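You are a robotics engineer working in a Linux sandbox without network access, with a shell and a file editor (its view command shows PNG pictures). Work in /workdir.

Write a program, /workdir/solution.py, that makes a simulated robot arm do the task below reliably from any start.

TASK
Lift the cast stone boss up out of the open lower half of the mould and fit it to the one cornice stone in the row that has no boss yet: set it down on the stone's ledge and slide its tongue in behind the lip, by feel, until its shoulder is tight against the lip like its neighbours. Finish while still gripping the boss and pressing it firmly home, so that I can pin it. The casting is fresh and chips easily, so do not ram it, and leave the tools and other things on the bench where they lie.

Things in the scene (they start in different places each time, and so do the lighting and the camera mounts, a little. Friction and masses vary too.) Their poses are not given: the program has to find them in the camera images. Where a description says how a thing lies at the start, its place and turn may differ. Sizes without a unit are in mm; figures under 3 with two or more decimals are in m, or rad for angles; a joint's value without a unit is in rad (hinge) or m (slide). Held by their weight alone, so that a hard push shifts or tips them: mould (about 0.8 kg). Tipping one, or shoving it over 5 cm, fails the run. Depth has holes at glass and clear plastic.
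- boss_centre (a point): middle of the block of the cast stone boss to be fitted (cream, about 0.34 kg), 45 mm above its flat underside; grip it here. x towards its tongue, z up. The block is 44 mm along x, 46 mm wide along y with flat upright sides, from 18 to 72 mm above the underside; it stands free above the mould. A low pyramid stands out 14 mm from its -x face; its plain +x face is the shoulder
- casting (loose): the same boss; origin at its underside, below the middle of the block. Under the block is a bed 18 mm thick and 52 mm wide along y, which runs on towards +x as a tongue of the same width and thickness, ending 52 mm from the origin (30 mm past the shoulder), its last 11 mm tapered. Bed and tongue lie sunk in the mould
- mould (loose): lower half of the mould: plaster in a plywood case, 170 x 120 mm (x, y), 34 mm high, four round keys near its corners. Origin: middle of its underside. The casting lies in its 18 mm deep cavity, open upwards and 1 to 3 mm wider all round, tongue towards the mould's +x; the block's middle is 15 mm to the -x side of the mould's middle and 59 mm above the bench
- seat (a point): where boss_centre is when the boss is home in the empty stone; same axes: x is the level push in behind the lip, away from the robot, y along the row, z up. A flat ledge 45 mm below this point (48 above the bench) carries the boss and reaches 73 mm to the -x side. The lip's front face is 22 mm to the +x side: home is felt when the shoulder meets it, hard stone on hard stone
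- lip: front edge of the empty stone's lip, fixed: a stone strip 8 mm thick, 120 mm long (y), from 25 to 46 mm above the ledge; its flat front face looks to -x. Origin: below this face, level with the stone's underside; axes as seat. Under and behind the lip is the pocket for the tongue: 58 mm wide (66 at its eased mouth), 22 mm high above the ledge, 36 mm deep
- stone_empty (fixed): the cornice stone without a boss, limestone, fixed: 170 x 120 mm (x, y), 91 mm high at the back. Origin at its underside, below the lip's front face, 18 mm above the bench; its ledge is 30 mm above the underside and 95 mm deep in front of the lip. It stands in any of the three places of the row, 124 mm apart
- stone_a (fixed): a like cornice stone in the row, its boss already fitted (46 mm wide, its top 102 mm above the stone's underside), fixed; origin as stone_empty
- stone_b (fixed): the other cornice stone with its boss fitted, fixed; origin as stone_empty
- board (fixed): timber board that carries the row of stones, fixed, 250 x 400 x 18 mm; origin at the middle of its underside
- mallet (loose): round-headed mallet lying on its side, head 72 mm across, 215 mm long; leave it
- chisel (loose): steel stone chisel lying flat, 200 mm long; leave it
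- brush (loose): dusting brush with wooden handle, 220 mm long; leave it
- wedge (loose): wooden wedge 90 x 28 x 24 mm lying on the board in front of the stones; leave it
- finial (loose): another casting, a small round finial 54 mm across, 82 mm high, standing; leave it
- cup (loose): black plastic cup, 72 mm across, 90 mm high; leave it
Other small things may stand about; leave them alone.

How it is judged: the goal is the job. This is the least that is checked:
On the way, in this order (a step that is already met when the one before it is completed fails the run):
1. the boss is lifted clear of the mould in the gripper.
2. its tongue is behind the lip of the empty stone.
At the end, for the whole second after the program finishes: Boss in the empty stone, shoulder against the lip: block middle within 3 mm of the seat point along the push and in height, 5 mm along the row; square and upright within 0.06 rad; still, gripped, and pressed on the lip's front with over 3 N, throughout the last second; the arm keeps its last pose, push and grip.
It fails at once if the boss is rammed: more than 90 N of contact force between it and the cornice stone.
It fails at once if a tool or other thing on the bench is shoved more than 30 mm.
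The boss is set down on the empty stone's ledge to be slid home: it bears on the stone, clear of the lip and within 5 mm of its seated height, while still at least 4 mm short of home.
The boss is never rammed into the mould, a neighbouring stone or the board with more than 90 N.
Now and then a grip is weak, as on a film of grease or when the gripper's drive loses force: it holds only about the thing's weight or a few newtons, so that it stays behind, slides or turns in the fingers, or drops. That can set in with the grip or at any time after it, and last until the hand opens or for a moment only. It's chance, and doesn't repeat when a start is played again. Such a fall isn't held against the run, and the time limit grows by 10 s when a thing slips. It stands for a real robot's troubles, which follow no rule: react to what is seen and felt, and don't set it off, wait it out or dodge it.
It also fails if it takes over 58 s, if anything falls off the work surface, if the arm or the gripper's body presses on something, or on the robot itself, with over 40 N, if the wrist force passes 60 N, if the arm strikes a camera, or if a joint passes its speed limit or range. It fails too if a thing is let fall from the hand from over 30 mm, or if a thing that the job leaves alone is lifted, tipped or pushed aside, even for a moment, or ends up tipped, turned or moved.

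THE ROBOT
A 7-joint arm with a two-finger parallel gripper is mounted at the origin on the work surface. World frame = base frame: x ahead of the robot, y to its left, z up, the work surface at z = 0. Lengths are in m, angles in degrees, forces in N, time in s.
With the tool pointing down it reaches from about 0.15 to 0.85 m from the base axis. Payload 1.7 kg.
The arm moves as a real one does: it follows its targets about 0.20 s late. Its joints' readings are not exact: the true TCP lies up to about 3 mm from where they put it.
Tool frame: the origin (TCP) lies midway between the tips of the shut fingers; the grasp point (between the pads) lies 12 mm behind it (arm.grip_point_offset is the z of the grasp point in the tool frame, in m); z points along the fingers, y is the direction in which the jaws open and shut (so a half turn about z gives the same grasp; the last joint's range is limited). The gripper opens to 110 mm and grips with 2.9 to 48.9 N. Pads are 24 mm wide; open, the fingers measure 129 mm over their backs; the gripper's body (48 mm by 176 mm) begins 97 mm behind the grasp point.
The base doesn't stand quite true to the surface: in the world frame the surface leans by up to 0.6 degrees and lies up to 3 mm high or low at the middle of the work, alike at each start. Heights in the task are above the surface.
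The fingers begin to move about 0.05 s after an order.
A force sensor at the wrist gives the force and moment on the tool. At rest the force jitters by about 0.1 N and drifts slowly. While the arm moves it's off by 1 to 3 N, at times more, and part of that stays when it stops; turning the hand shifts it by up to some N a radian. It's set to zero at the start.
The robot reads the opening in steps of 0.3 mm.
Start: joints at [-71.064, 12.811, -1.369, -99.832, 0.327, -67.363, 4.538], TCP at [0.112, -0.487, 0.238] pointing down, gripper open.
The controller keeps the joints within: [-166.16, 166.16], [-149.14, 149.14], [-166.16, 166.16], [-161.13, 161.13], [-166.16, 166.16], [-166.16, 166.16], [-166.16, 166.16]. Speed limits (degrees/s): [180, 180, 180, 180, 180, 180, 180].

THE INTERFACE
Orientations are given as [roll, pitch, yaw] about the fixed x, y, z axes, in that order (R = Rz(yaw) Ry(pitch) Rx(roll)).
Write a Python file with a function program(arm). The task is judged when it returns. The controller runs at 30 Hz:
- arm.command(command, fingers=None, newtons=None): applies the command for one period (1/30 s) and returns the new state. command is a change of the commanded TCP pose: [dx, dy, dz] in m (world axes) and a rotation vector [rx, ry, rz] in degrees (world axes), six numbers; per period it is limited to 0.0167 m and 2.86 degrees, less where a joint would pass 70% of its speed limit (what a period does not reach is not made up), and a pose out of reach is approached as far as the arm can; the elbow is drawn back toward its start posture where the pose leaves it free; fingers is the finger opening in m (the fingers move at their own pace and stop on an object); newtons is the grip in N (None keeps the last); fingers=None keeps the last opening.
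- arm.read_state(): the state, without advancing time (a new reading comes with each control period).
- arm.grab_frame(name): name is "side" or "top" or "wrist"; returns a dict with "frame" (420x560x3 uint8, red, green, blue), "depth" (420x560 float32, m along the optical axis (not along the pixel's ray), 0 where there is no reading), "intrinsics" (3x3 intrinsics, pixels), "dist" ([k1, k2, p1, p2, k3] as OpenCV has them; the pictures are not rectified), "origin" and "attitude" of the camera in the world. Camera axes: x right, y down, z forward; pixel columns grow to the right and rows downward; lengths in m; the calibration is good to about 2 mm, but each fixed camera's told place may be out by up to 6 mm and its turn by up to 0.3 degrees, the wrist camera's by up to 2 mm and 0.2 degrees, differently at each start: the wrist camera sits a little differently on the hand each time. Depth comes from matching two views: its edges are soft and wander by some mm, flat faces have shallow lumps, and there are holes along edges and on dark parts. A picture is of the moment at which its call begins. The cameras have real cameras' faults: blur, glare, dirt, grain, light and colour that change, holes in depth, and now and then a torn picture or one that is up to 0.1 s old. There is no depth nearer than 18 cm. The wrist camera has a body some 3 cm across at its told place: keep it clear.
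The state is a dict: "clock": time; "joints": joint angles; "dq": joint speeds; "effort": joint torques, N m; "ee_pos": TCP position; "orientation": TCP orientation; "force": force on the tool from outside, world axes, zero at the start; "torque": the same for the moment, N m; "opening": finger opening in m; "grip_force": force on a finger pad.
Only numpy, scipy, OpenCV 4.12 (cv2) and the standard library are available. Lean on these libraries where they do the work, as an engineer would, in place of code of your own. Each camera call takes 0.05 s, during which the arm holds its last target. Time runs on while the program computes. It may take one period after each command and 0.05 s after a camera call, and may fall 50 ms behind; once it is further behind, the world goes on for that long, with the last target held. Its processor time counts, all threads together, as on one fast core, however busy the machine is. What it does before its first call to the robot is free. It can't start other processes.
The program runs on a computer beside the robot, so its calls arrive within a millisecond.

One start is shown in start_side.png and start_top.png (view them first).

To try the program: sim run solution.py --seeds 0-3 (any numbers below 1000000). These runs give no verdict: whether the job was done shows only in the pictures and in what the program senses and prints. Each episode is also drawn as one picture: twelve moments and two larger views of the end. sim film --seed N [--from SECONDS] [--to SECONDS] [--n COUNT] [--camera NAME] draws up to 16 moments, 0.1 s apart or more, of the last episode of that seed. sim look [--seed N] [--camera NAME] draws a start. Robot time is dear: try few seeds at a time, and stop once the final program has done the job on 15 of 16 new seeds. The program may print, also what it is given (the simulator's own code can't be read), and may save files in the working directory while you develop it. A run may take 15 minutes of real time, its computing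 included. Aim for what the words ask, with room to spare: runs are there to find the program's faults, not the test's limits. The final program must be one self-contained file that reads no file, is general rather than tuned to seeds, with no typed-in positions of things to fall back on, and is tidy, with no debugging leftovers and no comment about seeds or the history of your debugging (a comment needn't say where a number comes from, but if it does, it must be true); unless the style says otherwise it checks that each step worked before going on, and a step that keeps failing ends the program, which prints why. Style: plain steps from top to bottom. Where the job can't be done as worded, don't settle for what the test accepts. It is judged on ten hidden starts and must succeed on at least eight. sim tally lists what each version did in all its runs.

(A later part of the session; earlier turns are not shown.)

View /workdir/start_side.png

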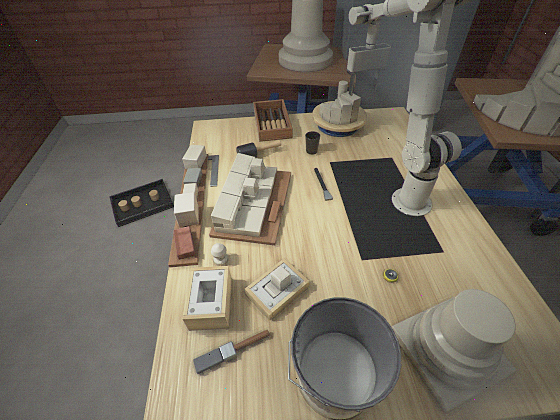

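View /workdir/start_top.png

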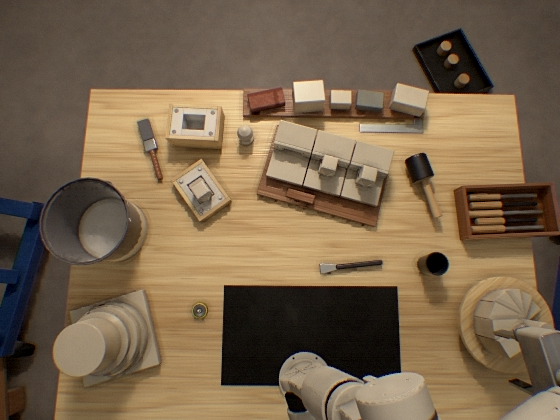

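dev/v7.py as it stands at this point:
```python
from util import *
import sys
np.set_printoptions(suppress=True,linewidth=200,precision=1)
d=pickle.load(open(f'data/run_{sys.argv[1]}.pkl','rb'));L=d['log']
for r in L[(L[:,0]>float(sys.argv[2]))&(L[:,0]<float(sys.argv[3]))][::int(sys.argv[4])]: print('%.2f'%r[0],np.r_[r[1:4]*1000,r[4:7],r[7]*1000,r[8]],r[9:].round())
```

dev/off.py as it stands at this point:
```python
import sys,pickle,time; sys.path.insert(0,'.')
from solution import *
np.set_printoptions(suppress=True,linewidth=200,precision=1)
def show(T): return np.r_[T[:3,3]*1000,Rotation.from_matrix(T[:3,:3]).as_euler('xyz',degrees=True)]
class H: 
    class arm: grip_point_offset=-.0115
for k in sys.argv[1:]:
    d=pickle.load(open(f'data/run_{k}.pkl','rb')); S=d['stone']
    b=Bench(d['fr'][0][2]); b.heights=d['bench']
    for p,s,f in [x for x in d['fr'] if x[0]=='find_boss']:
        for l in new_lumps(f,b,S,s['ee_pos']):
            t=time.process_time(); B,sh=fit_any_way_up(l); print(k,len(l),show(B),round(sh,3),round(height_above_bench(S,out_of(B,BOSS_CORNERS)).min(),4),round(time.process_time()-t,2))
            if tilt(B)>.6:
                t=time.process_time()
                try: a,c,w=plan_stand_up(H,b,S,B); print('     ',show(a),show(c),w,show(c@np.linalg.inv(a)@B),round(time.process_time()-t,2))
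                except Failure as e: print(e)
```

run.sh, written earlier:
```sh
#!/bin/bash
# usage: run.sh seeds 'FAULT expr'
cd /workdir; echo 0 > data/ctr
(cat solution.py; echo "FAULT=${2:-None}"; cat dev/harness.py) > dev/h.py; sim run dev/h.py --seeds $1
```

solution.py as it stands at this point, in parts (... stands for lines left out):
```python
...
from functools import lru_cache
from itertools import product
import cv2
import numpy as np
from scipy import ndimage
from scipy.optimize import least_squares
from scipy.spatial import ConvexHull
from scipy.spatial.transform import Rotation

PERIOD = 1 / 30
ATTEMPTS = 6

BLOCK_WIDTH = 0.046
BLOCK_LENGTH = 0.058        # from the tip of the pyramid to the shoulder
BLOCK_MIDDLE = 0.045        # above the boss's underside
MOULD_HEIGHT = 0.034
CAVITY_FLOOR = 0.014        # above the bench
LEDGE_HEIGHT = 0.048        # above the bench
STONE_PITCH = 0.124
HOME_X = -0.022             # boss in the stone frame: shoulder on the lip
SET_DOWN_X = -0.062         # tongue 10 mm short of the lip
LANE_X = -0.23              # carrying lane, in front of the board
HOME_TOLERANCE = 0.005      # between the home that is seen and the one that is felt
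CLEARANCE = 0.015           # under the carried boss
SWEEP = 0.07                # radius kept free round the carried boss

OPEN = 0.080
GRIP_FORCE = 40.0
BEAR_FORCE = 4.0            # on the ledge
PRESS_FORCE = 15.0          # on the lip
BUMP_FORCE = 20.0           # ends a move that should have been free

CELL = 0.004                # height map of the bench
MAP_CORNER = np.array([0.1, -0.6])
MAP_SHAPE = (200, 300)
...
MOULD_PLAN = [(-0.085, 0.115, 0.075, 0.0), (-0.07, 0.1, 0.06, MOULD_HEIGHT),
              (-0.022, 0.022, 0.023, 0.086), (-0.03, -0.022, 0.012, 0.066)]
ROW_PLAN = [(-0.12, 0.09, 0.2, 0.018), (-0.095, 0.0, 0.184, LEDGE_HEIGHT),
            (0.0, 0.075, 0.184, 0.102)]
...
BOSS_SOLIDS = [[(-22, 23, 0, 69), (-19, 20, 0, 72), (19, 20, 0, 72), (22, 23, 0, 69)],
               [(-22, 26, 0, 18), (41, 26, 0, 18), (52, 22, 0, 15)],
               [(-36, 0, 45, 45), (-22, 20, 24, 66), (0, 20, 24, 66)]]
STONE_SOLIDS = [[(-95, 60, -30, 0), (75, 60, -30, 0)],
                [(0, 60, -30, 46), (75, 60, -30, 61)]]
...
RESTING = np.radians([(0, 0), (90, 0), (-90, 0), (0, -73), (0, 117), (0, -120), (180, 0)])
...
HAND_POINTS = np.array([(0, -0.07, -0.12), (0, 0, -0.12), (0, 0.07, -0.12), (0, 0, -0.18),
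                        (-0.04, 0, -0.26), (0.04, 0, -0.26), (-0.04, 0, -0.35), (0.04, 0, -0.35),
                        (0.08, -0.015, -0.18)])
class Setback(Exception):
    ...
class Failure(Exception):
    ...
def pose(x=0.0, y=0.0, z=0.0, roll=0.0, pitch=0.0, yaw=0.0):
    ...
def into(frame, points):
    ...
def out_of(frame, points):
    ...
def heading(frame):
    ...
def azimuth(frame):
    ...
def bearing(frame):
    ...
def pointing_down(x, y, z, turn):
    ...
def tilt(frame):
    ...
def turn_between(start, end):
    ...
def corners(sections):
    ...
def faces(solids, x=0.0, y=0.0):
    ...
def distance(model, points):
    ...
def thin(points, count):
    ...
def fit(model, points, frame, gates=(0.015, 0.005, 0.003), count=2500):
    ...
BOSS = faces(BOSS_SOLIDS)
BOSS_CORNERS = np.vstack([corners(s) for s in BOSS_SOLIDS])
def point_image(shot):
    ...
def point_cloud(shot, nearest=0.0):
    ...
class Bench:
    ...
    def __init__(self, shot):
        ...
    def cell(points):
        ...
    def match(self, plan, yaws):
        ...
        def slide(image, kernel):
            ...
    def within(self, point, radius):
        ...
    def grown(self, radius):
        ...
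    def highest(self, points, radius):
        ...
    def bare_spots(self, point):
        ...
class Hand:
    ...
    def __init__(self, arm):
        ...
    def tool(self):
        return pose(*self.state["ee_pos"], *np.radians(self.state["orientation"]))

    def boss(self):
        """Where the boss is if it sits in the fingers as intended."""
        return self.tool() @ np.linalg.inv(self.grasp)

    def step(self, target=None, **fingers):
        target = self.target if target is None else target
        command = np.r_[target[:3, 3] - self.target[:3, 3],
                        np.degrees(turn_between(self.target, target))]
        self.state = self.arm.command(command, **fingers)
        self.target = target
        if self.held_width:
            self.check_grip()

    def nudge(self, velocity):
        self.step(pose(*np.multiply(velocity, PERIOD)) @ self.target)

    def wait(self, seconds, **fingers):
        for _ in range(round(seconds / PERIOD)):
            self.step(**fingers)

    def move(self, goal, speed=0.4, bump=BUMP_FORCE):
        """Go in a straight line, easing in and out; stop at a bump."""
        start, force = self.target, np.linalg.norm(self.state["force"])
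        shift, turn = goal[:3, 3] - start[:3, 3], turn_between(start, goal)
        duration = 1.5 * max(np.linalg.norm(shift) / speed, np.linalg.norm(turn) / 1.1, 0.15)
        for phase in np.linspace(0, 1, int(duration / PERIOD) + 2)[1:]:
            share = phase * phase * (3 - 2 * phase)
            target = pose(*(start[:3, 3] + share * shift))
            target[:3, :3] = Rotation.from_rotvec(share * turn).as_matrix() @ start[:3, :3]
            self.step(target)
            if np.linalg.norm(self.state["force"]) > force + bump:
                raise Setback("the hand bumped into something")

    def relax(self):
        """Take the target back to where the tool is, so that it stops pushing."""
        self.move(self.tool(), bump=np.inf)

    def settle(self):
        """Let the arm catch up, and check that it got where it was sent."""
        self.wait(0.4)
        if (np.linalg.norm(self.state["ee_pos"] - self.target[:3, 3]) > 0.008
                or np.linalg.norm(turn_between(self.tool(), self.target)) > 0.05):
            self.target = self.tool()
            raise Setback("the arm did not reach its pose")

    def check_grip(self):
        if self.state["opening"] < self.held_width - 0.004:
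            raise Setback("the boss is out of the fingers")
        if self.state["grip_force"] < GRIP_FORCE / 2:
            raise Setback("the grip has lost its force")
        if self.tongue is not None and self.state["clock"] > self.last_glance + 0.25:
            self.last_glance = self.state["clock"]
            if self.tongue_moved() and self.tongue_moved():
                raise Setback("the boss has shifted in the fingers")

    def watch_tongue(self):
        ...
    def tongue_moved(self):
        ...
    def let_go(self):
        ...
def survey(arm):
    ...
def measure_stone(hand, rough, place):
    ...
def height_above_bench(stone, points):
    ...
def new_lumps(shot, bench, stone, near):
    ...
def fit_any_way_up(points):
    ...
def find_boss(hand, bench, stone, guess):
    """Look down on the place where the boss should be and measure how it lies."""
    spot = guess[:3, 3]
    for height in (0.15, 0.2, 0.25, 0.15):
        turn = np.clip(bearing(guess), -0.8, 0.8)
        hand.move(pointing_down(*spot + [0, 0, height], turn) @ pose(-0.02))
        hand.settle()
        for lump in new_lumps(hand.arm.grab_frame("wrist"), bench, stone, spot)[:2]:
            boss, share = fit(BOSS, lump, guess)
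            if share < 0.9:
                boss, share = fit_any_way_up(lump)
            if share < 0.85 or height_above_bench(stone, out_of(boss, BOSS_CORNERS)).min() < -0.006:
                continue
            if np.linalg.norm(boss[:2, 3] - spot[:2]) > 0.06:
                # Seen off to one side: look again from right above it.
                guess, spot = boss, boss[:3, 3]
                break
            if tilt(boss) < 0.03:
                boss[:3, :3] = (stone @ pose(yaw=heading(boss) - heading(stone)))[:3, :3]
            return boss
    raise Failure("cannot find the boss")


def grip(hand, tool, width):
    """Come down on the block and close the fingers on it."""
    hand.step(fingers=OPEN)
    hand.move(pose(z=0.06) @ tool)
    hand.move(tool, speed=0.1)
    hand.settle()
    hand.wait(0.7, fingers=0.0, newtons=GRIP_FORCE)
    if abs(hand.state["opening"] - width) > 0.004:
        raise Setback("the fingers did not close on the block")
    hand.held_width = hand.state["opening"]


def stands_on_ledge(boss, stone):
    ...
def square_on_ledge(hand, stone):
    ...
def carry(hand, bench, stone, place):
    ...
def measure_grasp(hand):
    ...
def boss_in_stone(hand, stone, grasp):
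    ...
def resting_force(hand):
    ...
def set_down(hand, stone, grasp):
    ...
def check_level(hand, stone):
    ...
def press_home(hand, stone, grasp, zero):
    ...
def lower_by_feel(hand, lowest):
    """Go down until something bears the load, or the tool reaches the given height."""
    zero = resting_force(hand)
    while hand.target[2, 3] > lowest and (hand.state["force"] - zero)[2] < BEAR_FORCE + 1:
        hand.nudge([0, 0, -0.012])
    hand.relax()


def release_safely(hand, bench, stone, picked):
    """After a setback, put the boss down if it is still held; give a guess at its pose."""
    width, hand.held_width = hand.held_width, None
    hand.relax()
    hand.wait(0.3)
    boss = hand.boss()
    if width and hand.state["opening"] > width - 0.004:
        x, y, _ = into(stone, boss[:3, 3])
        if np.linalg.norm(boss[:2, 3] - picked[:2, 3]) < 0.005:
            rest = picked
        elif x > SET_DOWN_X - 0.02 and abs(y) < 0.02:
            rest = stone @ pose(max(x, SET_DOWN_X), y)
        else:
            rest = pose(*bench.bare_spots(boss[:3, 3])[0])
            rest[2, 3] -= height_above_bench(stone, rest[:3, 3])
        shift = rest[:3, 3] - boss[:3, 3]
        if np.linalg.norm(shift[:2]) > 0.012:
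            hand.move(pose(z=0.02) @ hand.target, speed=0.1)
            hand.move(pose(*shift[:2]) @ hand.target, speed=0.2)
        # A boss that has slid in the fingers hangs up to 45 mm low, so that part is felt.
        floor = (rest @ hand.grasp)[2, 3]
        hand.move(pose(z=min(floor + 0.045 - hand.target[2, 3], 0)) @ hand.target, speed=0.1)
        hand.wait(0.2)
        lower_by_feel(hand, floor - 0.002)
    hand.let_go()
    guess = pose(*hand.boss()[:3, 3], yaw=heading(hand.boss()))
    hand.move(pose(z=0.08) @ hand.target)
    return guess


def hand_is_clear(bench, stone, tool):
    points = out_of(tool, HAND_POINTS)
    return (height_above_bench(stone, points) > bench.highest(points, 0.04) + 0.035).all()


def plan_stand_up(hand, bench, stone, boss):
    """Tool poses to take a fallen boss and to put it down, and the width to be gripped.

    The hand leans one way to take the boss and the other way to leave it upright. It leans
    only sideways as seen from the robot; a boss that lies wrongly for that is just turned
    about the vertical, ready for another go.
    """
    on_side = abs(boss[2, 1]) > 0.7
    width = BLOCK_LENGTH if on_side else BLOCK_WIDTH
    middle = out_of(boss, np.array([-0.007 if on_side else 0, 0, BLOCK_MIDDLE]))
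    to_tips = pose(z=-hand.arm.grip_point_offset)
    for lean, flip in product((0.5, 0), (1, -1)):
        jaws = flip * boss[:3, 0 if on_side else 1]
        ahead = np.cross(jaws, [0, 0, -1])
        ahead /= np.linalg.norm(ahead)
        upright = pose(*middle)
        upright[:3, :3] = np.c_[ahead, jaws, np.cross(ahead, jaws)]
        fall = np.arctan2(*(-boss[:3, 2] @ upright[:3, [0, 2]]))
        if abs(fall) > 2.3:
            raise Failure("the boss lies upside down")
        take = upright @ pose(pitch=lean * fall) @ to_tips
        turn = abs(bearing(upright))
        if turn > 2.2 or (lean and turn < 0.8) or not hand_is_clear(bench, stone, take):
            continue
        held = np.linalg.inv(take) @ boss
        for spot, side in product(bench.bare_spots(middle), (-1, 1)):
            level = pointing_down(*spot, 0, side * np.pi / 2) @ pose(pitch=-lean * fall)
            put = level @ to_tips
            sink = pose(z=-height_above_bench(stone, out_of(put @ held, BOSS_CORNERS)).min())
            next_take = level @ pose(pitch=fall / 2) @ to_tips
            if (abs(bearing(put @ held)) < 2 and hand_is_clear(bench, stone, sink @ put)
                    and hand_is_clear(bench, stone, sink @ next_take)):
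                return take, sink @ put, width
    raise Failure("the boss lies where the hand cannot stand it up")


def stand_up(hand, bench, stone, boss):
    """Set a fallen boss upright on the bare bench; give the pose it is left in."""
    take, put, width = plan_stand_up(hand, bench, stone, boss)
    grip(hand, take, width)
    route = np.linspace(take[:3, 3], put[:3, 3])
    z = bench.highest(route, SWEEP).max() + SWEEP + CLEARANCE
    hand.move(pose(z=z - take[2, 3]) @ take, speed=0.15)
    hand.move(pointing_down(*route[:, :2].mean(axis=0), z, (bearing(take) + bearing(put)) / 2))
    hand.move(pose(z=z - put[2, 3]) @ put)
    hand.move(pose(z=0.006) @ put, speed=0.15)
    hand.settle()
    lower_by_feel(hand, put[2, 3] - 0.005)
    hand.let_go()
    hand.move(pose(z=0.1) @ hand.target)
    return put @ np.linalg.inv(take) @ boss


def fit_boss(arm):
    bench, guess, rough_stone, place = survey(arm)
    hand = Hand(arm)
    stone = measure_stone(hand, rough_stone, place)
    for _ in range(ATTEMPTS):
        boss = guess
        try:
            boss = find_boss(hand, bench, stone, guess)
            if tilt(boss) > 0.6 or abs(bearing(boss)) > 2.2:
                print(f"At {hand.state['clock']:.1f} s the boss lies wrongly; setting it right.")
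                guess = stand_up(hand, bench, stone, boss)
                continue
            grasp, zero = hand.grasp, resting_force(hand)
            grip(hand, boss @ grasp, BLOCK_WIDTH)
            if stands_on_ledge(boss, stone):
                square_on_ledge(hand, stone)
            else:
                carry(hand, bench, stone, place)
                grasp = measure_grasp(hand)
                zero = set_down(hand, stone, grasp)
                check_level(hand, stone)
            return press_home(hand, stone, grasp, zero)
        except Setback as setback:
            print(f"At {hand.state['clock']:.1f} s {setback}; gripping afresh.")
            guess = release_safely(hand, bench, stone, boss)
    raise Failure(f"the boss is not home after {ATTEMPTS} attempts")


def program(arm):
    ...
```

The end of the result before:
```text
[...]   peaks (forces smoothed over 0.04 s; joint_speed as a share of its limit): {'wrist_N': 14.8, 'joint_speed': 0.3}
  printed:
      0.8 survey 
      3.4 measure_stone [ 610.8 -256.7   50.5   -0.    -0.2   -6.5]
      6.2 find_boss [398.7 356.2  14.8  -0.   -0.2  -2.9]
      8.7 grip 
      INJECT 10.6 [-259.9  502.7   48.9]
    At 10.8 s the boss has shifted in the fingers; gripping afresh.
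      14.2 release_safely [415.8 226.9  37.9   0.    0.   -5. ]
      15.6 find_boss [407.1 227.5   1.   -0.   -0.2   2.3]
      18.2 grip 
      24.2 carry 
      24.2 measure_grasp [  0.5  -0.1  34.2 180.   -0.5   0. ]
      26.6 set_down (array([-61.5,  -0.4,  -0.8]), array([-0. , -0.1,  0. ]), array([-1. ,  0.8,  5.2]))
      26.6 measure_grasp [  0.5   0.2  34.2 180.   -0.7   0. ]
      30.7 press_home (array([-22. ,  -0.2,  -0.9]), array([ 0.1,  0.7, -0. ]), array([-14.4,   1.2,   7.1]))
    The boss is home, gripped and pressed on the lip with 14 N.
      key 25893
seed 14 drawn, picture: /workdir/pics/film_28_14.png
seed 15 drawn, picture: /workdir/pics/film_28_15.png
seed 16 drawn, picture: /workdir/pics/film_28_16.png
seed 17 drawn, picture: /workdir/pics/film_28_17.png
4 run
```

```bash
cd /workdir; python3 dev/v7.py 28406 35 56 10; sim film --seed 14 --from 9.6 --to 12 --n 8 --camera wrist
```

View /workdir/pics/film_28_14.png

```text
35.02 [265.   14.2 199.5  -0.4   0.9  -0.4  80.1   0. ] [  30.  -12.  -14. -130.   -3.  -62.  -29.]
35.35 [264.9  14.8 202.7   0.4   0.3  -0.3  80.1   0. ] [  30.  -13.  -14. -130.   -3.  -63.  -34.]
35.73 [265.5  15.1 203.7   0.2   0.3  -0.3  80.1   0. ] [  28.  -13.  -13. -130.   -3.  -63.  -35.]
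36.07 [265.6  15.6 198.6   0.5   0.2   0.1  80.1   0. ] [  27.  -13.  -14. -130.   -1.  -61.  -40.]
36.40 [266.2  14.3 176.4  -0.1   2.5   1.6  80.1   0. ] [  26.  -11.  -26. -131.   11.  -55.  -65.]
36.73 [264.6  11.6 150.5   0.5   0.4   0.   80.1   0. ] [  21.    2.  -40. -130.   33.  -58. -106.]
37.07 [267.9   6.6 122.8   1.    0.7  -1.   80.1   0. ] [  -2.   19.  -36. -128.   47.  -69. -144.]
37.40 [272.7   3.2 101.7   0.8   0.5  -0.1  80.1   0. ] [ -19.   29.  -25. -127.   49.  -75. -161.]
37.73 [274.6   2.3  91.8   0.9  -0.2   0.1  80.1   0. ] [ -25.   30.  -18. -127.   48.  -74. -163.]
38.07 [274.5   2.4  63.2   0.7   0.6  -0.3  80.1   0. ] [ -32.   33.  -10. -128.   48.  -69. -164.]
38.40 [274.    2.6  41.6   0.1   0.2  -0.2  80.1   0. ] [ -37.   34.   -4. -129.   47.  -64. -164.]
38.73 [273.4   3.1  38.7   0.4   0.2   0.2  80.1   0. ] [ -39.   35.   -2. -130.   46.  -63. -164.]
39.07 [273.5   3.   38.8   0.4  -0.2  -0.2  80.1   0. ] [ -40.   34.   -0. -130.   46.  -63. -163.]
39.40 [273.5   2.9  38.8   0.4  -0.2  -0.1  80.1   0. ] [ -41.   34.    1. -130.   46.  -62. -163.]
39.73 [273.5   2.9  38.8   0.3  -0.   -0.1  80.1   0. ] [ -42.   34.    2. -130.   45.  -62. -162.]
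40.07 [273.3   3.4  58.8  -0.6   1.6  -1.2  80.1   0. ] [ -42.   31.    2. -130.   44.  -64. -160.]
40.40 [274.3   2.4 115.8  -0.3  -0.6  -1.1  80.1   0. ] [ -41.   21.    1. -130.   42.  -70. -152.]
40.73 [271.    4.9 128.    1.3  -0.2  -0.5  80.1   0. ] [ -35.   11.   -0. -133.   40.  -65. -139.]
41.07 [265.8   8.3 143.2  -0.7   0.5  -0.6  80.1   0. ] [ -25.   -4.    4. -136.   31.  -57. -107.]
41.40 [263.2  11.8 158.8   0.1   0.7  -1.2  80.1   0. ] [ -18.  -13.   16. -138.   16.  -54.  -69.]
41.73 [261.8  13.  166.8   0.2   0.1  -0.2  80.1   0. ] [ -14.  -15.   22. -138.    8.  -56.  -50.]
43.08 [262.9  13.6 168.1   0.3  -0.   -0.2  80.1   0. ] [  -8.  -14.   18. -137.    5.  -56.  -46.]
43.41 [263.6  13.2 164.9   0.8   0.3  -1.3  80.1   0. ] [  -6.  -13.   14. -137.    6.  -55.  -50.]
43.74 [264.3  12.3 148.4  -1.3   1.   -1.2  80.1   0. ] [  -5.   -9.   -1. -137.   17.  -52.  -76.]
44.08 [266.5   9.5 126.4  -0.3   1.4  -0.5  80.1   0. ] [ -12.    3.  -13. -134.   35.  -56. -117.]
44.41 [271.3   4.1 102.8   0.5  -0.2  -1.   80.1   0. ] [ -27.   20.  -12. -130.   44.  -67. -149.]
44.74 [275.4   1.8  87.6   0.5   0.2  -0.1  80.1   0. ] [ -37.   31.   -5. -127.   45.  -72. -162.]
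45.08 [277.    1.3  78.8  -0.3   1.2   1.4  80.1   0. ] [ -41.   33.   -1. -127.   44.  -72. -163.]
45.41 [276.3   1.9  50.1   0.4  -0.1   0.9  80.1   0. ] [ -45.   36.    4. -128.   43.  -67. -164.]
45.74 [276.1   2.   28.8   0.5   0.6   0.2  80.1   0. ] [ -48.   39.    8. -128.   42.  -63. -165.]
46.08 [276.3   2.   26.5   0.1   0.6   0.2  79.3   0. ] [ -48.   39.    9. -128.   42.  -63. -165.]
46.41 [276.1   2.1  26.4  -0.4   0.3   0.5  45.9  39.8] [ -49.   39.    9. -128.   42.  -63. -164.]
46.74 [276.1   2.1  26.4  -0.4  -0.6   2.1  45.9  39.8] [ -49.   39.    9. -128.   42.  -62. -164.]
47.08 [276.4   1.7  38.8  -0.4   0.8  -5.2  45.9  39.8] [ -49.   38.    9. -128.   42.  -64. -163.]
47.41 [276.9   1.6  80.   -0.5  -0.8  -2.9  45.9  39.8] [ -48.   31.    9. -129.   41.  -69. -160.]
47.74 [275.8   2.2  93.1   0.1  -0.2  -3.8  45.9  39.8] [ -48.   29.    8. -129.   41.  -70. -158.]
48.08 [275.8   2.3  93.5   0.6   0.3  -3.9  45.9  39.8] [ -46.   25.    6. -132.   44.  -67. -151.]
48.41 [275.5   2.6  93.4   0.3   0.1  -4.9  45.9  39.8] [ -42.   17.    2. -136.   46.  -60. -138.]
48.74 [274.6   2.9  93.    0.2   0.3  -3.7  45.9  39.8] [ -33.    7.    1. -140.   45.  -50. -112.]
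49.08 [272.3   3.1  92.7  -0.1  -0.3  -4.5  45.9  39.8] [ -24.   -2.    6. -143.   35.  -41.  -73.]
49.41 [272.    2.8  92.7   1.1   0.8  -3.6  45.9  39.8] [ -19.   -6.   16. -144.   19.  -38.  -33.]
49.74 [272.2   2.2  92.9   0.4   0.4  -4.7  45.9  39.8] [ -15.   -5.   21. -143.    7.  -40.   -3.]
50.08 [273.1   2.6  93.2   0.4  -0.2  -3.4  45.9  39.8] [ -12.   -3.   20. -142.    3.  -42.    8.]
50.41 [275.2   2.2  93.6   0.1   0.3  -4.   45.9  39.8] [ -10.   -1.   16. -139.    5.  -44.    8.]
50.74 [275.2   2.6  93.3  -0.4   1.   -3.6  45.9  39.8] [ -12.    4.   11. -135.   11.  -50.    6.]
51.08 [275.2   2.4  93.1   0.7   1.1  -3.5  45.9  39.8] [ -16.   11.    6. -130.   19.  -57.    6.]
51.41 [275.3   2.2  92.8   0.1   0.2  -4.3  45.9  39.8] [ -23.   18.    2. -126.   27.  -64.    7.]
51.74 [275.5   1.9  92.5  -0.4   0.2  -4.1  45.9  39.8] [ -30.   25.   -0. -125.   35.  -70.   10.]
52.08 [276.5   1.   92.3   0.5  -0.3  -4.2  45.9  39.8] [ -36.   30.   -1. -125.   40.  -74.   13.]
52.41 [275.2   1.5  93.1  -0.    0.8  -3.5  45.9  39.8] [ -40.   33.   -1. -126.   43.  -75.   15.]
52.74 [275.7   2.1  80.3  -1.    1.1  -3.2  45.9  39.8] [ -42.   35.    0. -126.   44.  -74.   15.]
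53.08 [274.9   3.   49.9  -0.7   0.7  -4.   45.9  39.8] [ -44.   39.    2. -126.   44.  -70.   12.]
53.41 [275.7   2.3  47.3  -0.5   0.4  -3.5  45.9  39.8] [ -45.   40.    3. -126.   44.  -69.   13.]
53.74 [275.6   2.2  46.   -0.3   0.3  -4.2  45.9  39.8] [ -46.   40.    4. -126.   43.  -69.   13.]
54.08 [275.4   2.4  42.    0.1   0.2  -3.6  45.9  39.8] [ -47.   40.    5. -127.   43.  -68.   13.]
54.41 [275.3   2.4  37.9  -0.1   0.4  -3.7  45.9  39.8] [ -47.   41.    6. -127.   43.  -67.   13.]
54.74 [274.5   3.3  40.2  -0.3   0.9  -0.8  53.5   0. ] [ -48.   41.    7. -127.   43.  -68.   13.]
55.08 [274.2   3.3  41.1   0.2   0.4  -0.2  79.8   0. ] [ -49.   41.    7. -127.   42.  -68.   13.]
55.41 [274.    3.3  47.    0.1   0.9  -1.5  80.1   0. ] [ -49.   40.    8. -127.   42.  -68.   14.]
55.74 [275.    2.8 126.6  -0.4   0.5   0.9  80.1   0. ] [ -49.   28.    7. -127.   41.  -77.   21.]
picture: /workdir/pics/part_3_14.png
```

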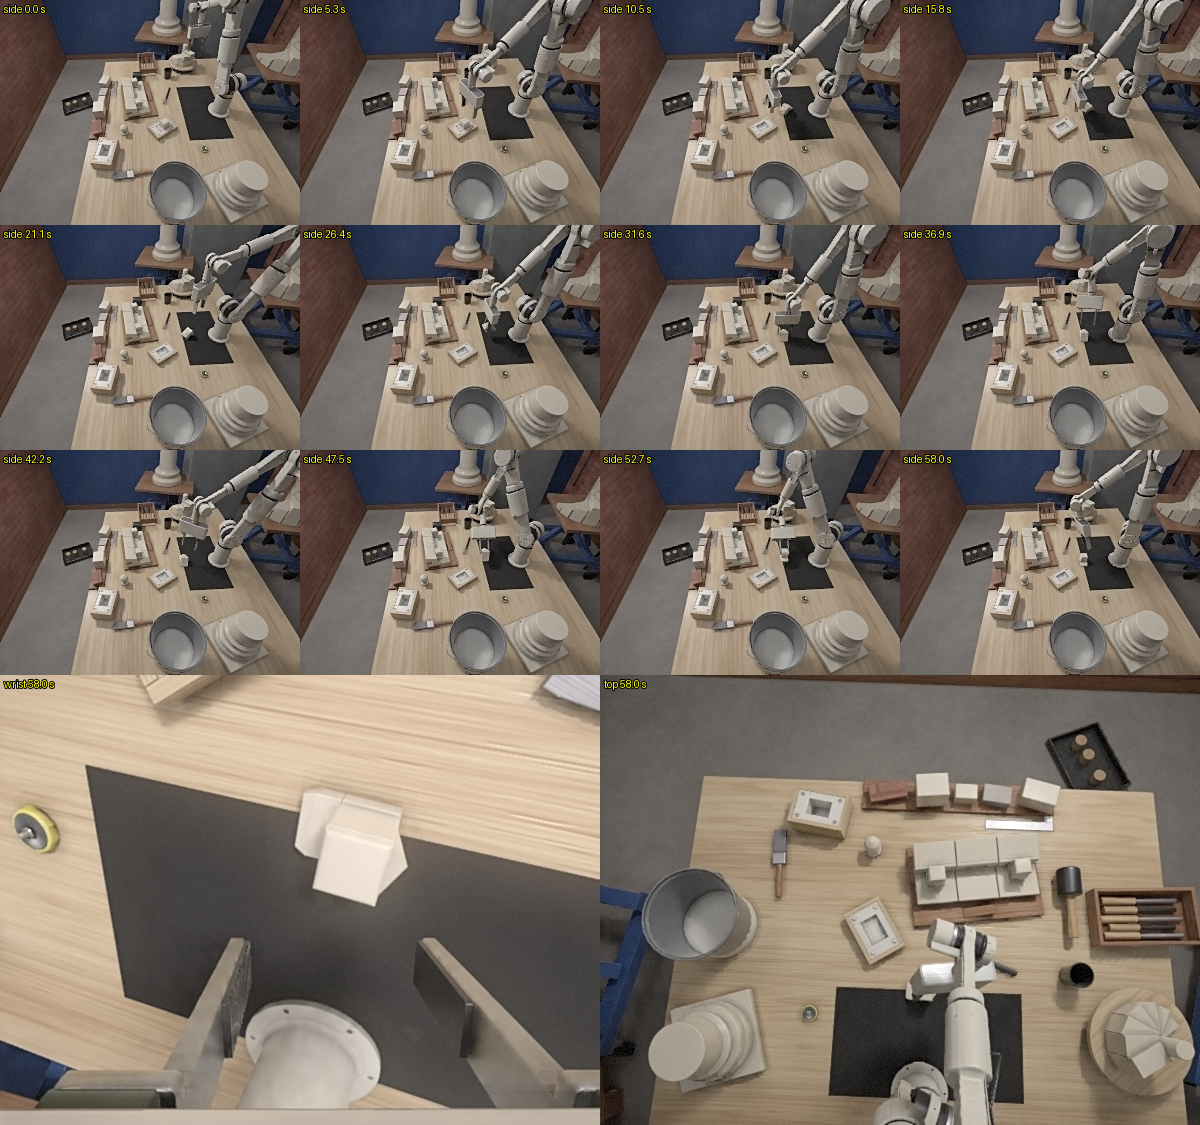

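```bash
cd /workdir; cat > dev/edit3.py <<'E'
s=open('solution.py').read()
def rep(a,b):
    global s
    assert s.count(a)==1,a
    s=s.replace(a,b)
rep('''        start, force = self.target, np''','''        if abs(bearing(goal) - bearing(self.target)) > 2.5:
            # Turn by way of the front, for the last joint cannot pass the back.
            halfway = (self.target[:3, 3] + goal[:3, 3]) / 2
            self.move(pointing_down(*halfway, (bearing(goal) + bearing(self.target)) / 2), speed, bump)
        start, force = self.target, np''')
rep('''    hand.move(pointing_down(*route[:, :2].mean(axis=0), z, (bearing(take) + bearing(put)) / 2))
''','')
rep('''    for height in (0.15, 0.2, 0.25, 0.15):
        turn = np.clip(bearing(guess), -0.8, 0.8)
''','''    turn = np.clip(bearing(guess if tilt(guess) < MAX_TILT else hand.target), -1.5, 1.5)
    for height in (0.15, 0.2, 0.25, 0.15):
''')
rep("tilt(boss) > 0.6 or abs(bearing(boss)) > 2.2","tilt(boss) > MAX_TILT or abs(bearing(boss)) > MAX_BEARING")
rep('''OPEN = 0.080''','''MAX_TILT = 0.6              # of a boss that can be picked as it lies
MAX_BEARING = 2.2           # of the hand, for the range of the last joint
MAX_BEARING_CAMERA_UP = 1.3  # the same when the hand leans with its camera uppermost

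OPEN = 0.080''')
rep('''        turn = abs(bearing(upright))
        if turn > 2.2 or (lean and turn < 0.8) or not hand_is_clear(bench, stone, take):
            continue
''','''        turn = bearing(upright)
        most = MAX_BEARING_CAMERA_UP if lean and take[2, 0] > 0 else MAX_BEARING
        if not (0.8 if lean else 0) <= abs(turn) <= most or not hand_is_clear(bench, stone, take):
            continue
''')
rep("product(bench.bare_spots(middle), (-1, 1))","product(bench.bare_spots(middle), np.copysign(1, [turn, -turn]))")
rep("side * np.pi / 2)","side * 1.15)")
rep("abs(bearing(put @ held)) < 2 and hand_is_clear(bench, stone, sink @ put)\n                    and hand_is_clear(bench, stone, sink @ next_take)):",
    "abs(bearing(put @ held)) < MAX_BEARING\n                    and all(hand_is_clear(bench, stone, sink @ tool) for tool in (put, next_take))):")
rep('''hand.state["opening"] > width - 0.004:
        x, y''','''abs(hand.state["opening"] - width) < 0.004:
        x, y''')
open('solution.py','w').write(s)
E
python3 dev/edit3.py; OMP_NUM_THREADS=1 python3 dev/off.py 25109 28406 | cut -c1-170
dev/run.sh 14 "dict(name='drop off mould edge',phase='carry',kind='drop',dur=.6,gap=.06,when=lambda t,p:t>1.85)"
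dev/run.sh 18-20 "dict(name='drop at board',phase='carry',kind='drop',dur=.4,gap=.056,when=lambda t,p:abs(p[1])<.02 and p[0]>-.17)"
```

```text
25109 4399 [576.  174.6  12.8   0.   -0.7 -15.6] 0.991 0.0133 3.99
25109 4403 [576.  175.   12.7   0.1  -0.6 -16.6] 0.996 0.0132 4.34
25109 3486 [ 432.4 -194.4    8.1   -1.8   13.7   -1.1] 0.979 -0.0033 4.64
28406 4423 [438.6 142.4  14.1  -0.4  -0.7  31.4] 0.986 0.0133 4.27
28406 5107 [ 222.1  -23.3   52.2  179.7   60.2 -147.5] 0.977 -0.0008 3.32
      [ 254.9   -2.1   18.4 -179.9    0.    32.8] [276.   24.   19.3 180.    0.   70.9] 0.046 [ 263.2  -12.9   53.1 -180.    60.2 -109.1] 0.03
28406 4247 [ 222.   -24.2   51.8 -179.4   60.7 -146.8] 0.964 -0.0008 3.25
      [255.1  -3.2  18.3 179.7   0.   32.7] [276.   24.   19.2 180.    0.   70.9] 0.046 [ 263.1  -13.1   52.7 -180.    60.7 -109.1] 0.01
28406 5329 [277.7  30.3  51.7 178.8  61.1  87.3] 0.986 -0.0009 3.23
      [ 277.1    0.8   24.1 -178.8   59.4  -90.6] [279.8 -17.2  38.9 180.  -59.4 -67.6] 0.046 [276.   -8.   -0.2  -0.    0.  -67.6] 0.0
28406 6560 [277.7  31.   51.6 179.5  61.   88.1] 0.99 -0.0008 3.12
      [ 277.1    1.5   23.9 -179.5   59.5  -91. ] [279.8 -17.2  39.  180.  -59.5 -67.6] 0.046 [276.   -8.   -0.2  -0.    0.  -67.6] 0.0
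seed 14: ran (61.76 s, 1.61 s of it while the program computed)
  peaks (forces smoothed over 0.04 s; joint_speed as a share of its limit): {'wrist_N': 22.6, 'joint_speed': 0.66}
  printed:
      0.7 survey 
      3.7 measure_stone [ 648.2 -147.5   49.3   -0.    -0.3    7.8]
      5.4 find_boss [438.6 142.4  14.1  -0.1  -0.3  31.2]
      7.8 grip 
      INJECT 9.7 [-224.7  255.8   49.4]
    At 9.9 s the boss has shifted in the fingers; gripping afresh.
      15.2 release_safely [339.6  22.9  27.2   0.    0.    8.5]
      17.6 find_boss [377.1 111.9  23.1 -18.6 -74.7  48.9]
    At 17.6 s the boss lies wrongly; setting it right.
      20.2 grip 
      25.5 stand_up [316.3 114.8  23.3  -0.  -75.4  79. ]
      26.2 find_boss [316.2 113.   20.5  -0.3 -72.5  80. ]
    At 26.1 s the boss lies wrongly; setting it right.
      32.9 grip 
      38.8 stand_up [308.   72.   -0.    0.    0.  127.3]
      43.0 find_boss [309.   69.   -0.6  -0.2   0.1 127.5]
      45.9 grip 
      54.1 carry 
      54.1 measure_grasp [ -1.3   0.5  34.2 180.   -0.8   0. ]
      56.3 set_down (array([-61.8,  -0.4,  -0.2]), array([-0. , -0.1, -0. ]), array([-1.4,  0.8,  4.4]))
      56.3 measure_grasp [ -1.3   0.6  34.2 180.   -0.9   0. ]
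      60.5 press_home (array([-22.4,  -0.6,  -0.3]), array([ 0.1,  0.7, -0.1]), array([-14.4,   1.3,   6.5]))
    The boss is home, gripped and pressed on the lip with 14 N.
      key 28406
seed 14 drawn, picture: /workdir/pics/film_29_14.png
1 run
seed 18: ran (67.13 s, 1.32 s of it while the program computed)
  peaks (forces smoothed over 0.04 s; joint_speed as a share of its limit): {'wrist_N': 23.07, 'joint_speed': 0.69}
  printed:
      0.5 survey 
      3.5 measure_stone [611.1 -84.1  50.8   0.   -0.3 -14.6]
      5.2 find_boss [477.3 240.7  15.6  -0.1  -0.3   9.8]
      7.7 grip 
    At 10.0 s the boss has shifted in the fingers; gripping afresh.
      17.0 release_safely [372.6 121.1  11.5   0.    0.  -14.4]
      17.7 find_boss [372.2 120.9   1.1   0.   -0.3 -15.3]
      20.1 grip 
      INJECT 23.4 [-164.9   -0.    49.2]
    At 23.6 s the boss has shifted in the fingers; gripping afresh.
      25.2 release_safely [494.7 -54.1  66.7   0.    0.  -14.6]
      27.4 find_boss [443.   14.6  28.6 -93.5   0.5 107.3]
    At 27.3 s the boss lies wrongly; setting it right.
      30.1 grip 
      36.2 stand_up [432.4   4.5  29.  -93.5   0.   29.8]
      36.9 find_boss [433.3   2.   28.6 -93.6   0.1  30.5]
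    At 36.9 s the boss lies wrongly; setting it right.
      43.6 grip 
      50.2 stand_up [410.6  37.8   2.    0.    0.  -18.5]
      53.1 find_boss [415.   43.9   1.2   0.1  -0.3 -21.4]
      55.5 grip 
      59.4 carry 
      59.5 measure_grasp [  0.2   1.2  34.  180.   -0.9   0. ]
      61.7 set_down (array([-61.1,   0.3,  -0.7]), array([ 0.7, -0.8,  1.6]), array([-1.3,  0.6,  4.9]))
      61.7 measure_grasp [  0.2   0.9  33.8 180.   -1.4   0. ]
      65.8 press_home (array([-22.4,   0.2,  -0.9]), array([0.7, 0.1, 1.5]), array([-13.9,   0.6,   7.2]))
    The boss is home, gripped and pressed on the lip with 14 N.
      key 28562
seed 19: stopped at 58.00 s: out of time (58.0 s, 2.35 s of it while the program computed)
  peaks (forces smoothed over 0.04 s; joint_speed as a share of its limit): {'wrist_N': 19.78, 'joint_speed': 0.66}
  printed:
      0.5 survey 
      3.8 measure_stone [661.9 -50.7  49.3   0.1  -0.4 -15.3]
      5.9 find_boss [462.6 335.2  13.3   0.2  -0.4 -32.8]
      8.3 grip 
      INJECT 12.2 [-168.8   -0.2   49.3]
    At 12.4 s the boss has shifted in the fingers; gripping afresh.
      13.9 release_safely [522.7 -13.4  64.7   0.    0.  -15.5]
      15.5 find_boss [476.9 -18.3  31.9  95.2 -60.2 -92. ]
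    At 14.5 s the boss lies wrongly; setting it right.
      18.4 grip 
      23.9 stand_up [ 440.7   15.9   37.7 -180.   -87.  -117.4]
      25.5 find_boss [447.5  29.3  20.1  -1.5 -72.6  63.3]
    At 24.5 s the boss lies wrongly; setting it right.
      32.1 grip 
      37.9 stand_up [420.   -8.   -0.4   0.    0.  113. ]
      42.2 find_boss [418.5  -8.7  -1.   -0.4   0.2 113.6]
      45.1 grip 
      52.2 carry 
      52.3 measure_grasp [  0.1  -1.6  34.  180.   -0.2   0. ]
      54.6 set_down (array([-61.7,  -0.3,  -0.7]), array([ 0. , -0.1, -0. ]), array([-0.9,  0.8,  4.9]))
      54.7 measure_grasp [  0.1  -1.4  33.9 180.   -0.5   0. ]
      key 27635
seed 20: ran (42.28 s, 4.66 s of it while the program computed)
  peaks (forces smoothed over 0.04 s; joint_speed as a share of its limit): {'wrist_N': 4.73, 'joint_speed': 0.26}
  printed:
      0.9 survey 
      3.7 measure_stone [ 592.9 -170.8   48.8    0.    -0.2   -2. ]
      5.9 find_boss [411.7 269.8  13.6  -0.   -0.2   9.9]
      8.3 grip 
      INJECT 12.9 [-167.1   -0.    49.1]
    At 13.2 s the boss has shifted in the fingers; gripping afresh.
      14.8 release_safely [ 487.5 -167.8   65.2    0.     0.    -1.9]
      15.9 find_boss [ 436.9 -165.1   51.2 -179.9  -61.1 -179.4]
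    At 15.4 s the boss lies wrongly; setting it right.
    At 18.5 s the fingers did not close on the block; gripping afresh.
      20.0 release_safely [ 397.7 -166.2  -14.5    0.     0.     0.7]
      21.6 find_boss [ 437.2 -164.4   51.2 -179.2  -60.6  179.7]
    At 20.6 s the boss lies wrongly; setting it right.
    At 23.9 s the fingers did not close on the block; gripping afresh.
      25.3 release_safely [ 398.2 -165.7  -14.7    0.     0.     0.4]
      26.8 find_boss [ 437.  -164.4   51.3  180.   -61.1 -179.4]
    At 25.9 s the boss lies wrongly; setting it right.
    At 29.0 s the fingers did not close on the block; gripping afresh.
      30.5 release_safely [ 397.9 -165.3  -14.3    0.     0.     0.6]
      32.0 find_boss [ 437.  -164.2   51.3  179.5  -61.1 -178.9]
    At 31.1 s the boss lies wrongly; setting it right.
    At 34.3 s the fingers did not close on the block; gripping afresh.
      35.7 release_safely [ 397.8 -164.8  -14.3    0.     0.     0.6]
      37.2 find_boss [ 437.  -164.4   51.3 -180.   -61.1 -179. ]
    At 36.4 s the boss lies wrongly; setting it right.
    At 39.5 s the fingers did not close on the block; gripping afresh.
      41.0 release_safely [ 397.8 -165.7  -14.4    0.     0.     1. ]
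    Stopped: the boss is not home after 6 attempts.
      key 25371
seed 18 drawn, picture: /workdir/pics/film_32_18.png
seed 19 drawn, picture: /workdir/pics/film_32_19.png
seed 20 drawn, picture: /workdir/pics/film_32_20.png
3 run
```

```bash
cd /workdir; python3 dev/v7.py 25371 18 18.6 4; python3 dev/v7.py 28562 9.2 17 6 | head -14; cat > dev/edit4.py <<'E'
s=open('solution.py').read()
def rep(a,b):
    global s
    assert s.count(a)==1,a
    s=s.replace(a,b)
def between(a,b,new):
    global s
    i=s.index(a); j=s.index(b,i); s=s[:i]+new+s[j:]
between('        duration = 1.5','            target = pose(','''        cruise = max(np.linalg.norm(shift) / speed, np.linalg.norm(turn) / TURN_SPEED, 0.12)
        periods = int(np.ceil(cruise / PERIOD))
        profile = np.convolve(np.ones(periods), np.ones(min(periods, 12)))
        for share in np.cumsum(profile) / profile.sum():
''')
rep('ATTEMPTS = 6\n','ATTEMPTS = 6\nTURN_SPEED = 1.3\n')
rep('speed=0.4,','speed=0.35,')
between('    def settle(','    def check_grip','''    def settle(self):
        """Let the arm catch up; make up any shortfall and check that it has arrived."""
        goal = self.target
        for reach, turn in ((0.003, 0.008), (0.005, 0.03)):
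            self.wait(0.4)
            if (np.linalg.norm(self.state["ee_pos"] - goal[:3, 3]) < reach
                    and np.linalg.norm(turn_between(self.tool(), goal)) < turn):
                return
            self.target = self.tool()
            self.move(goal, speed=0.05)
        self.target = self.tool()
        raise Setback("the arm did not reach its pose")

''')
rep('''    if abs(hand.state["opening"] - width) > 0.004:
        raise Setback("the fingers did not''','''    if not width - 0.004 < hand.state["opening"] < width + spare:
        raise Setback("the fingers did not''')
rep("def grip(hand, tool, width):","def grip(hand, tool, width, spare=0.004):")
rep("    grip(hand, take, width)\n","    grip(hand, take, width, spare=0.009)    # the fingers may meet the wider bed first\n")
rep("0, -0.012])","0, -0.014])")
between('def plan_stand_up','def stand_up','''def ways_to_take(hand, boss):
    """Ways to turn a fallen boss: the tool's pose to take it, its lean to leave it, the angle
    still to be turned then, and the width gripped. Those that leave it upright come first."""
    on_side = abs(boss[2, 1]) > 0.7
    middle = out_of(boss, np.array([-0.007 if on_side else 0, 0, BLOCK_MIDDLE]))
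    ways = []
    for jaws in np.outer([1, -1], boss[:3, 0 if on_side else 1]):
        ahead = np.cross(jaws, [0, 0, -1])
        ahead /= np.linalg.norm(ahead)
        upright = pose(*middle)
        upright[:3, :3] = np.c_[ahead, jaws, np.cross(ahead, jaws)]
        fall = np.arctan2(*(-boss[:3, 2] @ upright[:3, [0, 2]]))
        if abs(fall) > 2.3:
            raise Failure("the boss lies upside down")
        steepest = np.clip(fall, -1, 1)
        for rank, (lean, last_lean) in enumerate([(fall / 2, -fall / 2), (fall - steepest, -steepest), (0, 0)]):
            # The arm can lean the hand far only to the side, as seen from its base.
            least, most = 0, MAX_BEARING
            if abs(lean) > 0.35:
                least, most = 0.8, MAX_BEARING_CAMERA_UP if lean < 0 else MAX_BEARING
            if least <= abs(bearing(upright)) <= most:
                way = (upright @ hand.leaning(lean), last_lean, fall - lean + last_lean,
                       BLOCK_LENGTH if on_side else BLOCK_WIDTH)
                ways.append((rank, abs(bearing(upright) - bearing(hand.target)), way))
    return [way for *_, way in sorted(ways, key=lambda entry: entry[:2])]


def plan_stand_up(hand, bench, stone, boss):
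    """Tool poses to take a fallen boss and to put it down, and the width gripped.

    The hand leans one way to take the boss and the other way to leave it upright. Where there
    is no room for that, the boss is only moved and turned to lie well for another go.
    """
    for take, lean, still_to_turn, width in ways_to_take(hand, boss):
        if not hand_is_clear(bench, stone, take):
            continue
        held = np.linalg.inv(take) @ boss
        sideways = np.copysign(1.15, bearing(take))
        for spot, turn in product(bench.bare_spots(take[:3, 3]), (sideways, -sideways)):
            level = pointing_down(*spot, 0, turn)
            lowest = height_above_bench(stone, out_of(level @ hand.leaning(lean) @ held, BOSS_CORNERS)).min()
            put, next_take = (pose(z=-lowest) @ level @ hand.leaning(a) for a in (lean, still_to_turn / 2))
            if (abs(bearing(put @ held)) < MAX_BEARING - 0.1
                    and hand_is_clear(bench, stone, put) and hand_is_clear(bench, stone, next_take)):
                return take, put, width
    raise Failure("the boss lies where the hand cannot stand it up")


''')
rep('''    def step(self''','''    def leaning(self, angle):
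        """The tool's pose, from an upright one at the grasp point, when leaning about the jaws."""
        return pose(pitch=angle) @ pose(z=-self.arm.grip_point_offset)

    def step(self''')
open('solution.py','w').write(s)
E
python3 dev/edit4.py; python3 -c "
import solution as s,numpy as np
print((s.pointing_down(.4,0,0,1)@s.pose(pitch=-.5))[2,0])"
dev/run.sh 18-21 "dict(name='drop at board',phase='carry',kind='drop',dur=.4,gap=.056,when=lambda t,p:abs(p[1])<.02 and p[0]>-.17)"
```

```text
18.02 [ 397.7 -165.8   18.6   -1.2   -1.6    0.1   62.5    0. ] [ -13.   24.   -4. -122.    3.  -34.  -21.]
18.16 [ 397.8 -165.9   18.6   -1.4   -1.9    0.3   50.2   39.9] [ -13.   24.   -4. -122.    3.  -33.  -21.]
18.29 [ 397.8 -165.9   18.6   -1.    -1.6    0.3   50.2   39.9] [ -13.   24.   -4. -122.    3.  -33.  -21.]
18.43 [ 397.8 -165.9   18.5   -1.4   -1.6    0.8   50.2   39.9] [ -14.   24.   -4. -122.    3.  -33.  -21.]
18.56 [ 397.8 -166.    18.5   -1.3   -1.4    1.8   50.2   39.9] [ -14.   24.   -4. -122.    3.  -33.  -21.]
9.23 [466.4 229.9  98.8  -0.2   0.   -4.   45.9  39.9] [  30.   23.    2. -107.   -1.  -49.   33.]
9.43 [457.6 221.4  99.1  -0.9  -1.5  -3.4  45.9  39.9] [  31.   22.   -0. -109.   -0.  -49.   40.]
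9.68 [451.7 214.7  99.2   0.8  -0.2  -2.7  45.9  31.1] [  32.   22.   -2. -110.    1.  -48.   44.]
9.93 [445.2 192.6  98.9   1.5  -0.   -1.6  45.9  31. ] [  31.   20.   -2. -112.    1.  -48.   42.]
10.23 [433.6 146.7  99.2  -0.4  -2.9  -2.5  45.9  31. ] [  27.   18.   -4. -115.    1.  -46.   38.]
10.43 [440.4 168.2 100.    0.6  -0.1  -2.3  45.9  31. ] [  29.   19.   -3. -114.    1.  -47.   40.]
10.63 [442.1 180.3  99.3  -0.   -0.2  -2.9  45.9  31. ] [  30.   20.   -3. -113.    1.  -47.   41.]
10.83 [442.1 181.  100.5   0.7  -0.5  -3.3  45.9  31. ] [  30.   20.   -3. -113.    1.  -47.   41.]
11.03 [442.8 181.7 112.8   1.4  -1.2  -3.2  45.9  31. ] [  30.   19.   -3. -112.    1.  -49.   41.]
11.23 [438.8 179.1 119.3   0.7   0.5  -2.8  45.9  31. ] [  30.   18.   -3. -112.    1.  -50.   41.]
11.43 [416.4 159.8 119.5   0.4  -0.5  -1.6  45.9  31. ] [  30.   15.   -4. -116.    1.  -49.   40.]
11.63 [389.7 136.9 120.    0.1   0.   -1.4  45.9  31. ] [  30.   12.   -5. -120.    1.  -48.   39.]
11.83 [375.4 124.4 119.5  -0.5  -0.8  -2.4  45.9  31. ] [  30.   10.   -5. -123.    1.  -47.   38.]
12.03 [373.7 122.4 110.4   0.7  -0.7  -2.   45.9  31. ] [  29.   11.   -5. -123.    1.  -45.   38.]
-0.479425538604203
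seed 18: ran (54.08 s, 2.23 s of it while the program computed)
  peaks (forces smoothed over 0.04 s; joint_speed as a share of its limit): {'wrist_N': 17.28, 'joint_speed': 0.69}
  printed:
      0.8 survey 
      3.8 measure_stone [611.  -84.1  50.8   0.   -0.3 -14.6]
      5.5 find_boss [477.2 240.9  15.6  -0.1  -0.2   9.9]
      8.1 grip 
      INJECT 12.3 [-165.     0.1   49.3]
    At 12.5 s the boss has shifted in the fingers; gripping afresh.
      14.1 release_safely [475.2 -49.3  66.6   0.    0.  -14.6]
      17.1 find_boss [425.4 -61.2  53.  179.2 -60.7 172.8]
    At 16.3 s the boss lies wrongly; setting it right.
      19.9 grip 
      25.6 stand_up [ 400.3   77.3   55.2 -180.   -60.7 -108.2]
      26.5 find_boss [ 399.9   75.5   53.  -180.   -61.2 -108.3]
    At 26.5 s the boss lies wrongly; setting it right.
      30.5 grip 
      37.1 stand_up [340.   72.    1.7   0.   -0.  -53.9]
      38.7 find_boss [340.9  72.2   0.9   0.2  -0.2 -54.8]
      41.3 grip 
      46.4 carry 
      46.4 measure_grasp [  0.7   0.   33.4 180.   -0.4   0. ]
      48.7 set_down (array([-62.1,   0. ,  -0.6]), array([ 0., -0., -0.]), array([-1.1,  0. ,  4.1]))
      48.8 measure_grasp [  0.7   0.4  33.4 180.   -0.5   0. ]
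      52.8 press_home (array([-22.5,   0.1,  -0.7]), array([-0. ,  0.8, -0.2]), array([-13.8,   0.4,   7.2]))
    The boss is home, gripped and pressed on the lip with 14 N.
      key 28562
seed 19: ran (57.71 s, 2.08 s of it while the program computed)
  peaks (forces smoothed over 0.04 s; joint_speed as a share of its limit): {'wrist_N': 23.98, 'joint_speed': 0.69}
  printed:
      0.7 survey 
      3.8 measure_stone [662.  -50.7  49.3   0.1  -0.5 -15.3]
      5.9 find_boss [462.4 335.5  13.3   0.2  -0.4 -32.7]
      8.5 grip 
      INJECT 12.7 [-165.1   -0.1   49.2]
    At 12.8 s the boss has shifted in the fingers; gripping afresh.
      14.5 release_safely [526.4 -14.5  64.6   0.    0.  -15.4]
      15.9 find_boss [ 483.7    4.1   31.9   94.9  -59.9 -105.5]
    At 15.1 s the boss lies wrongly; setting it right.
    At 18.8 s the fingers did not close on the block; gripping afresh.
      20.4 release_safely [444.   38.6  -5.7   0.    0.   -9.8]
      22.3 find_boss [ 482.8    3.5   26.8   93.9   -0.1 -105. ]
    At 21.6 s the boss lies wrongly; setting it right.
      24.9 grip 
      30.8 stand_up [458.6  63.4  27.2  93.9  -0.  -21. ]
      31.6 find_boss [457.2  62.3  26.4  93.5  -0.3 -21.4]
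    At 31.5 s the boss lies wrongly; setting it right.
      35.3 grip 
      41.7 stand_up [442.5  21.5  -0.2  -0.    0.  -21. ]
      43.8 find_boss [443.2  20.8  -0.6   0.1  -0.5 -20.9]
      46.5 grip 
      50.3 carry 
      50.3 measure_grasp [  0.2  -1.   32.8 180.   -0.4   0. ]
      52.6 set_down (array([-62.1,  -0.1,  -0.6]), array([0., 0., 0.]), array([-1.4,  0.1,  5.5]))
      52.6 measure_grasp [  0.3  -0.9  32.8 180.   -0.5   0. ]
      56.4 press_home (array([-23.4,  -0.2,  -0.8]), array([-0. ,  0.7,  0.1]), array([-14. ,  -0.6,   7.7]))
    The boss is home, gripped and pressed on the lip with 14 N.
      key 27635
seed 20: ran (54.42 s, 1.37 s of it while the program computed)
  peaks (forces smoothed over 0.04 s; joint_speed as a share of its limit): {'wrist_N': 14.55, 'joint_speed': 0.66}
  printed:
      0.7 survey 
      3.4 measure_stone [ 592.8 -170.7   48.8    0.    -0.2   -1.9]
      5.6 find_boss [411.5 269.8  13.7  -0.   -0.2   9.8]
      8.2 grip 
      INJECT 12.7 [-164.8    0.    49.2]
    At 12.8 s the boss has shifted in the fingers; gripping afresh.
      14.5 release_safely [ 452.8 -166.5   64.9    0.     0.    -1.9]
      15.8 find_boss [ 406.5 -174.2   51.1 -178.1  -60.9 -179.4]
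    At 15.1 s the boss lies wrongly; setting it right.
      18.8 grip 
      25.2 stand_up [ 362.2 -334.1   53.4  180.   -60.9   75.6]
      26.1 find_boss [ 364.4 -336.6   50.1  178.9  -61.6   77.2]
    At 26.1 s the boss lies wrongly; setting it right.
      29.4 grip 
      37.1 stand_up [ 228.  -280.    -0.2   -0.     0.    15. ]
      38.7 find_boss [ 228.7 -278.9   -2.    -0.    -0.2   15.3]
      41.4 grip 
      46.6 carry 
      46.6 measure_grasp [ -1.7   0.1  34.  180.   -0.7   0. ]
      48.9 set_down (array([-61.8,  -0.3,  -0. ]), array([-0. , -0.1,  0. ]), array([-0.8,  0.6,  4.1]))
      48.9 measure_grasp [ -1.6   0.6  33.9 180.   -0.9   0. ]
      53.1 press_home (array([-21.9,  -0.3,  -0.1]), array([0. , 0.8, 0.1]), array([-13.9,   0.1,   6.6]))
    The boss is home, gripped and pressed on the lip with 14 N.
      key 25371
seed 21: ran (53.26 s, 2.01 s of it while the program computed)
  peaks (forces smoothed over 0.04 s; joint_speed as a share of its limit): {'wrist_N': 18.36, 'joint_speed': 0.67}
  printed:
      0.7 survey 
      3.5 measure_stone [ 628.  -146.1   49.5   -0.1   -0.3  -14.3]
      5.9 find_boss [411.7 374.3  13.4  -0.1  -0.3  -4.2]
      8.5 grip 
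      INJECT 13.3 [-167.4    0.1   49.2]
    At 13.4 s the boss has shifted in the fingers; gripping afresh.
      15.1 release_safely [ 484.2 -109.4   64.9    0.     0.   -14.4]
      16.5 find_boss [ 480.9 -109.    40.8 -179.9  -81.6  163.9]
    At 15.7 s the boss lies wrongly; setting it right.
      19.3 grip 
      25.1 stand_up [434.3 -82.2  42.3 180.  -81.6 108.7]
      26.7 find_boss [ 441.  -105.8   20.7    0.5  -72.8  -71.7]
    At 26.0 s the boss lies wrongly; setting it right.
      30.3 grip 
      36.8 stand_up [420.  -40.    0.4   0.    0.  -71.3]
      38.1 find_boss [420.9 -42.7  -0.4   0.2  -0.2 -72.1]
      40.7 grip 
      45.7 carry 
      45.8 measure_grasp [  0.5   0.   32.7 180.   -0.7   0. ]
      47.9 set_down (array([-62.3,  -0.2,  -0.5]), array([-0.1, -0. , -0. ]), array([0.1, 0.2, 4. ]))
      48.0 measure_grasp [  0.4   0.7  32.8 180.   -0.6   0. ]
      52.0 press_home (array([-22.8,  -0.2,  -0.8]), array([-0.1,  0.8, -0.1]), array([-14.1,   0.3,   7.3]))
    The boss is home, gripped and pressed on the lip with 14 N.
      key 28086
seed 18 drawn, picture: /workdir/pics/film_36_18.png
seed 19 drawn, picture: /workdir/pics/film_36_19.png
seed 20 drawn, picture: /workdir/pics/film_36_20.png
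seed 21 drawn, picture: /workdir/pics/film_36_21.png
4 run
```

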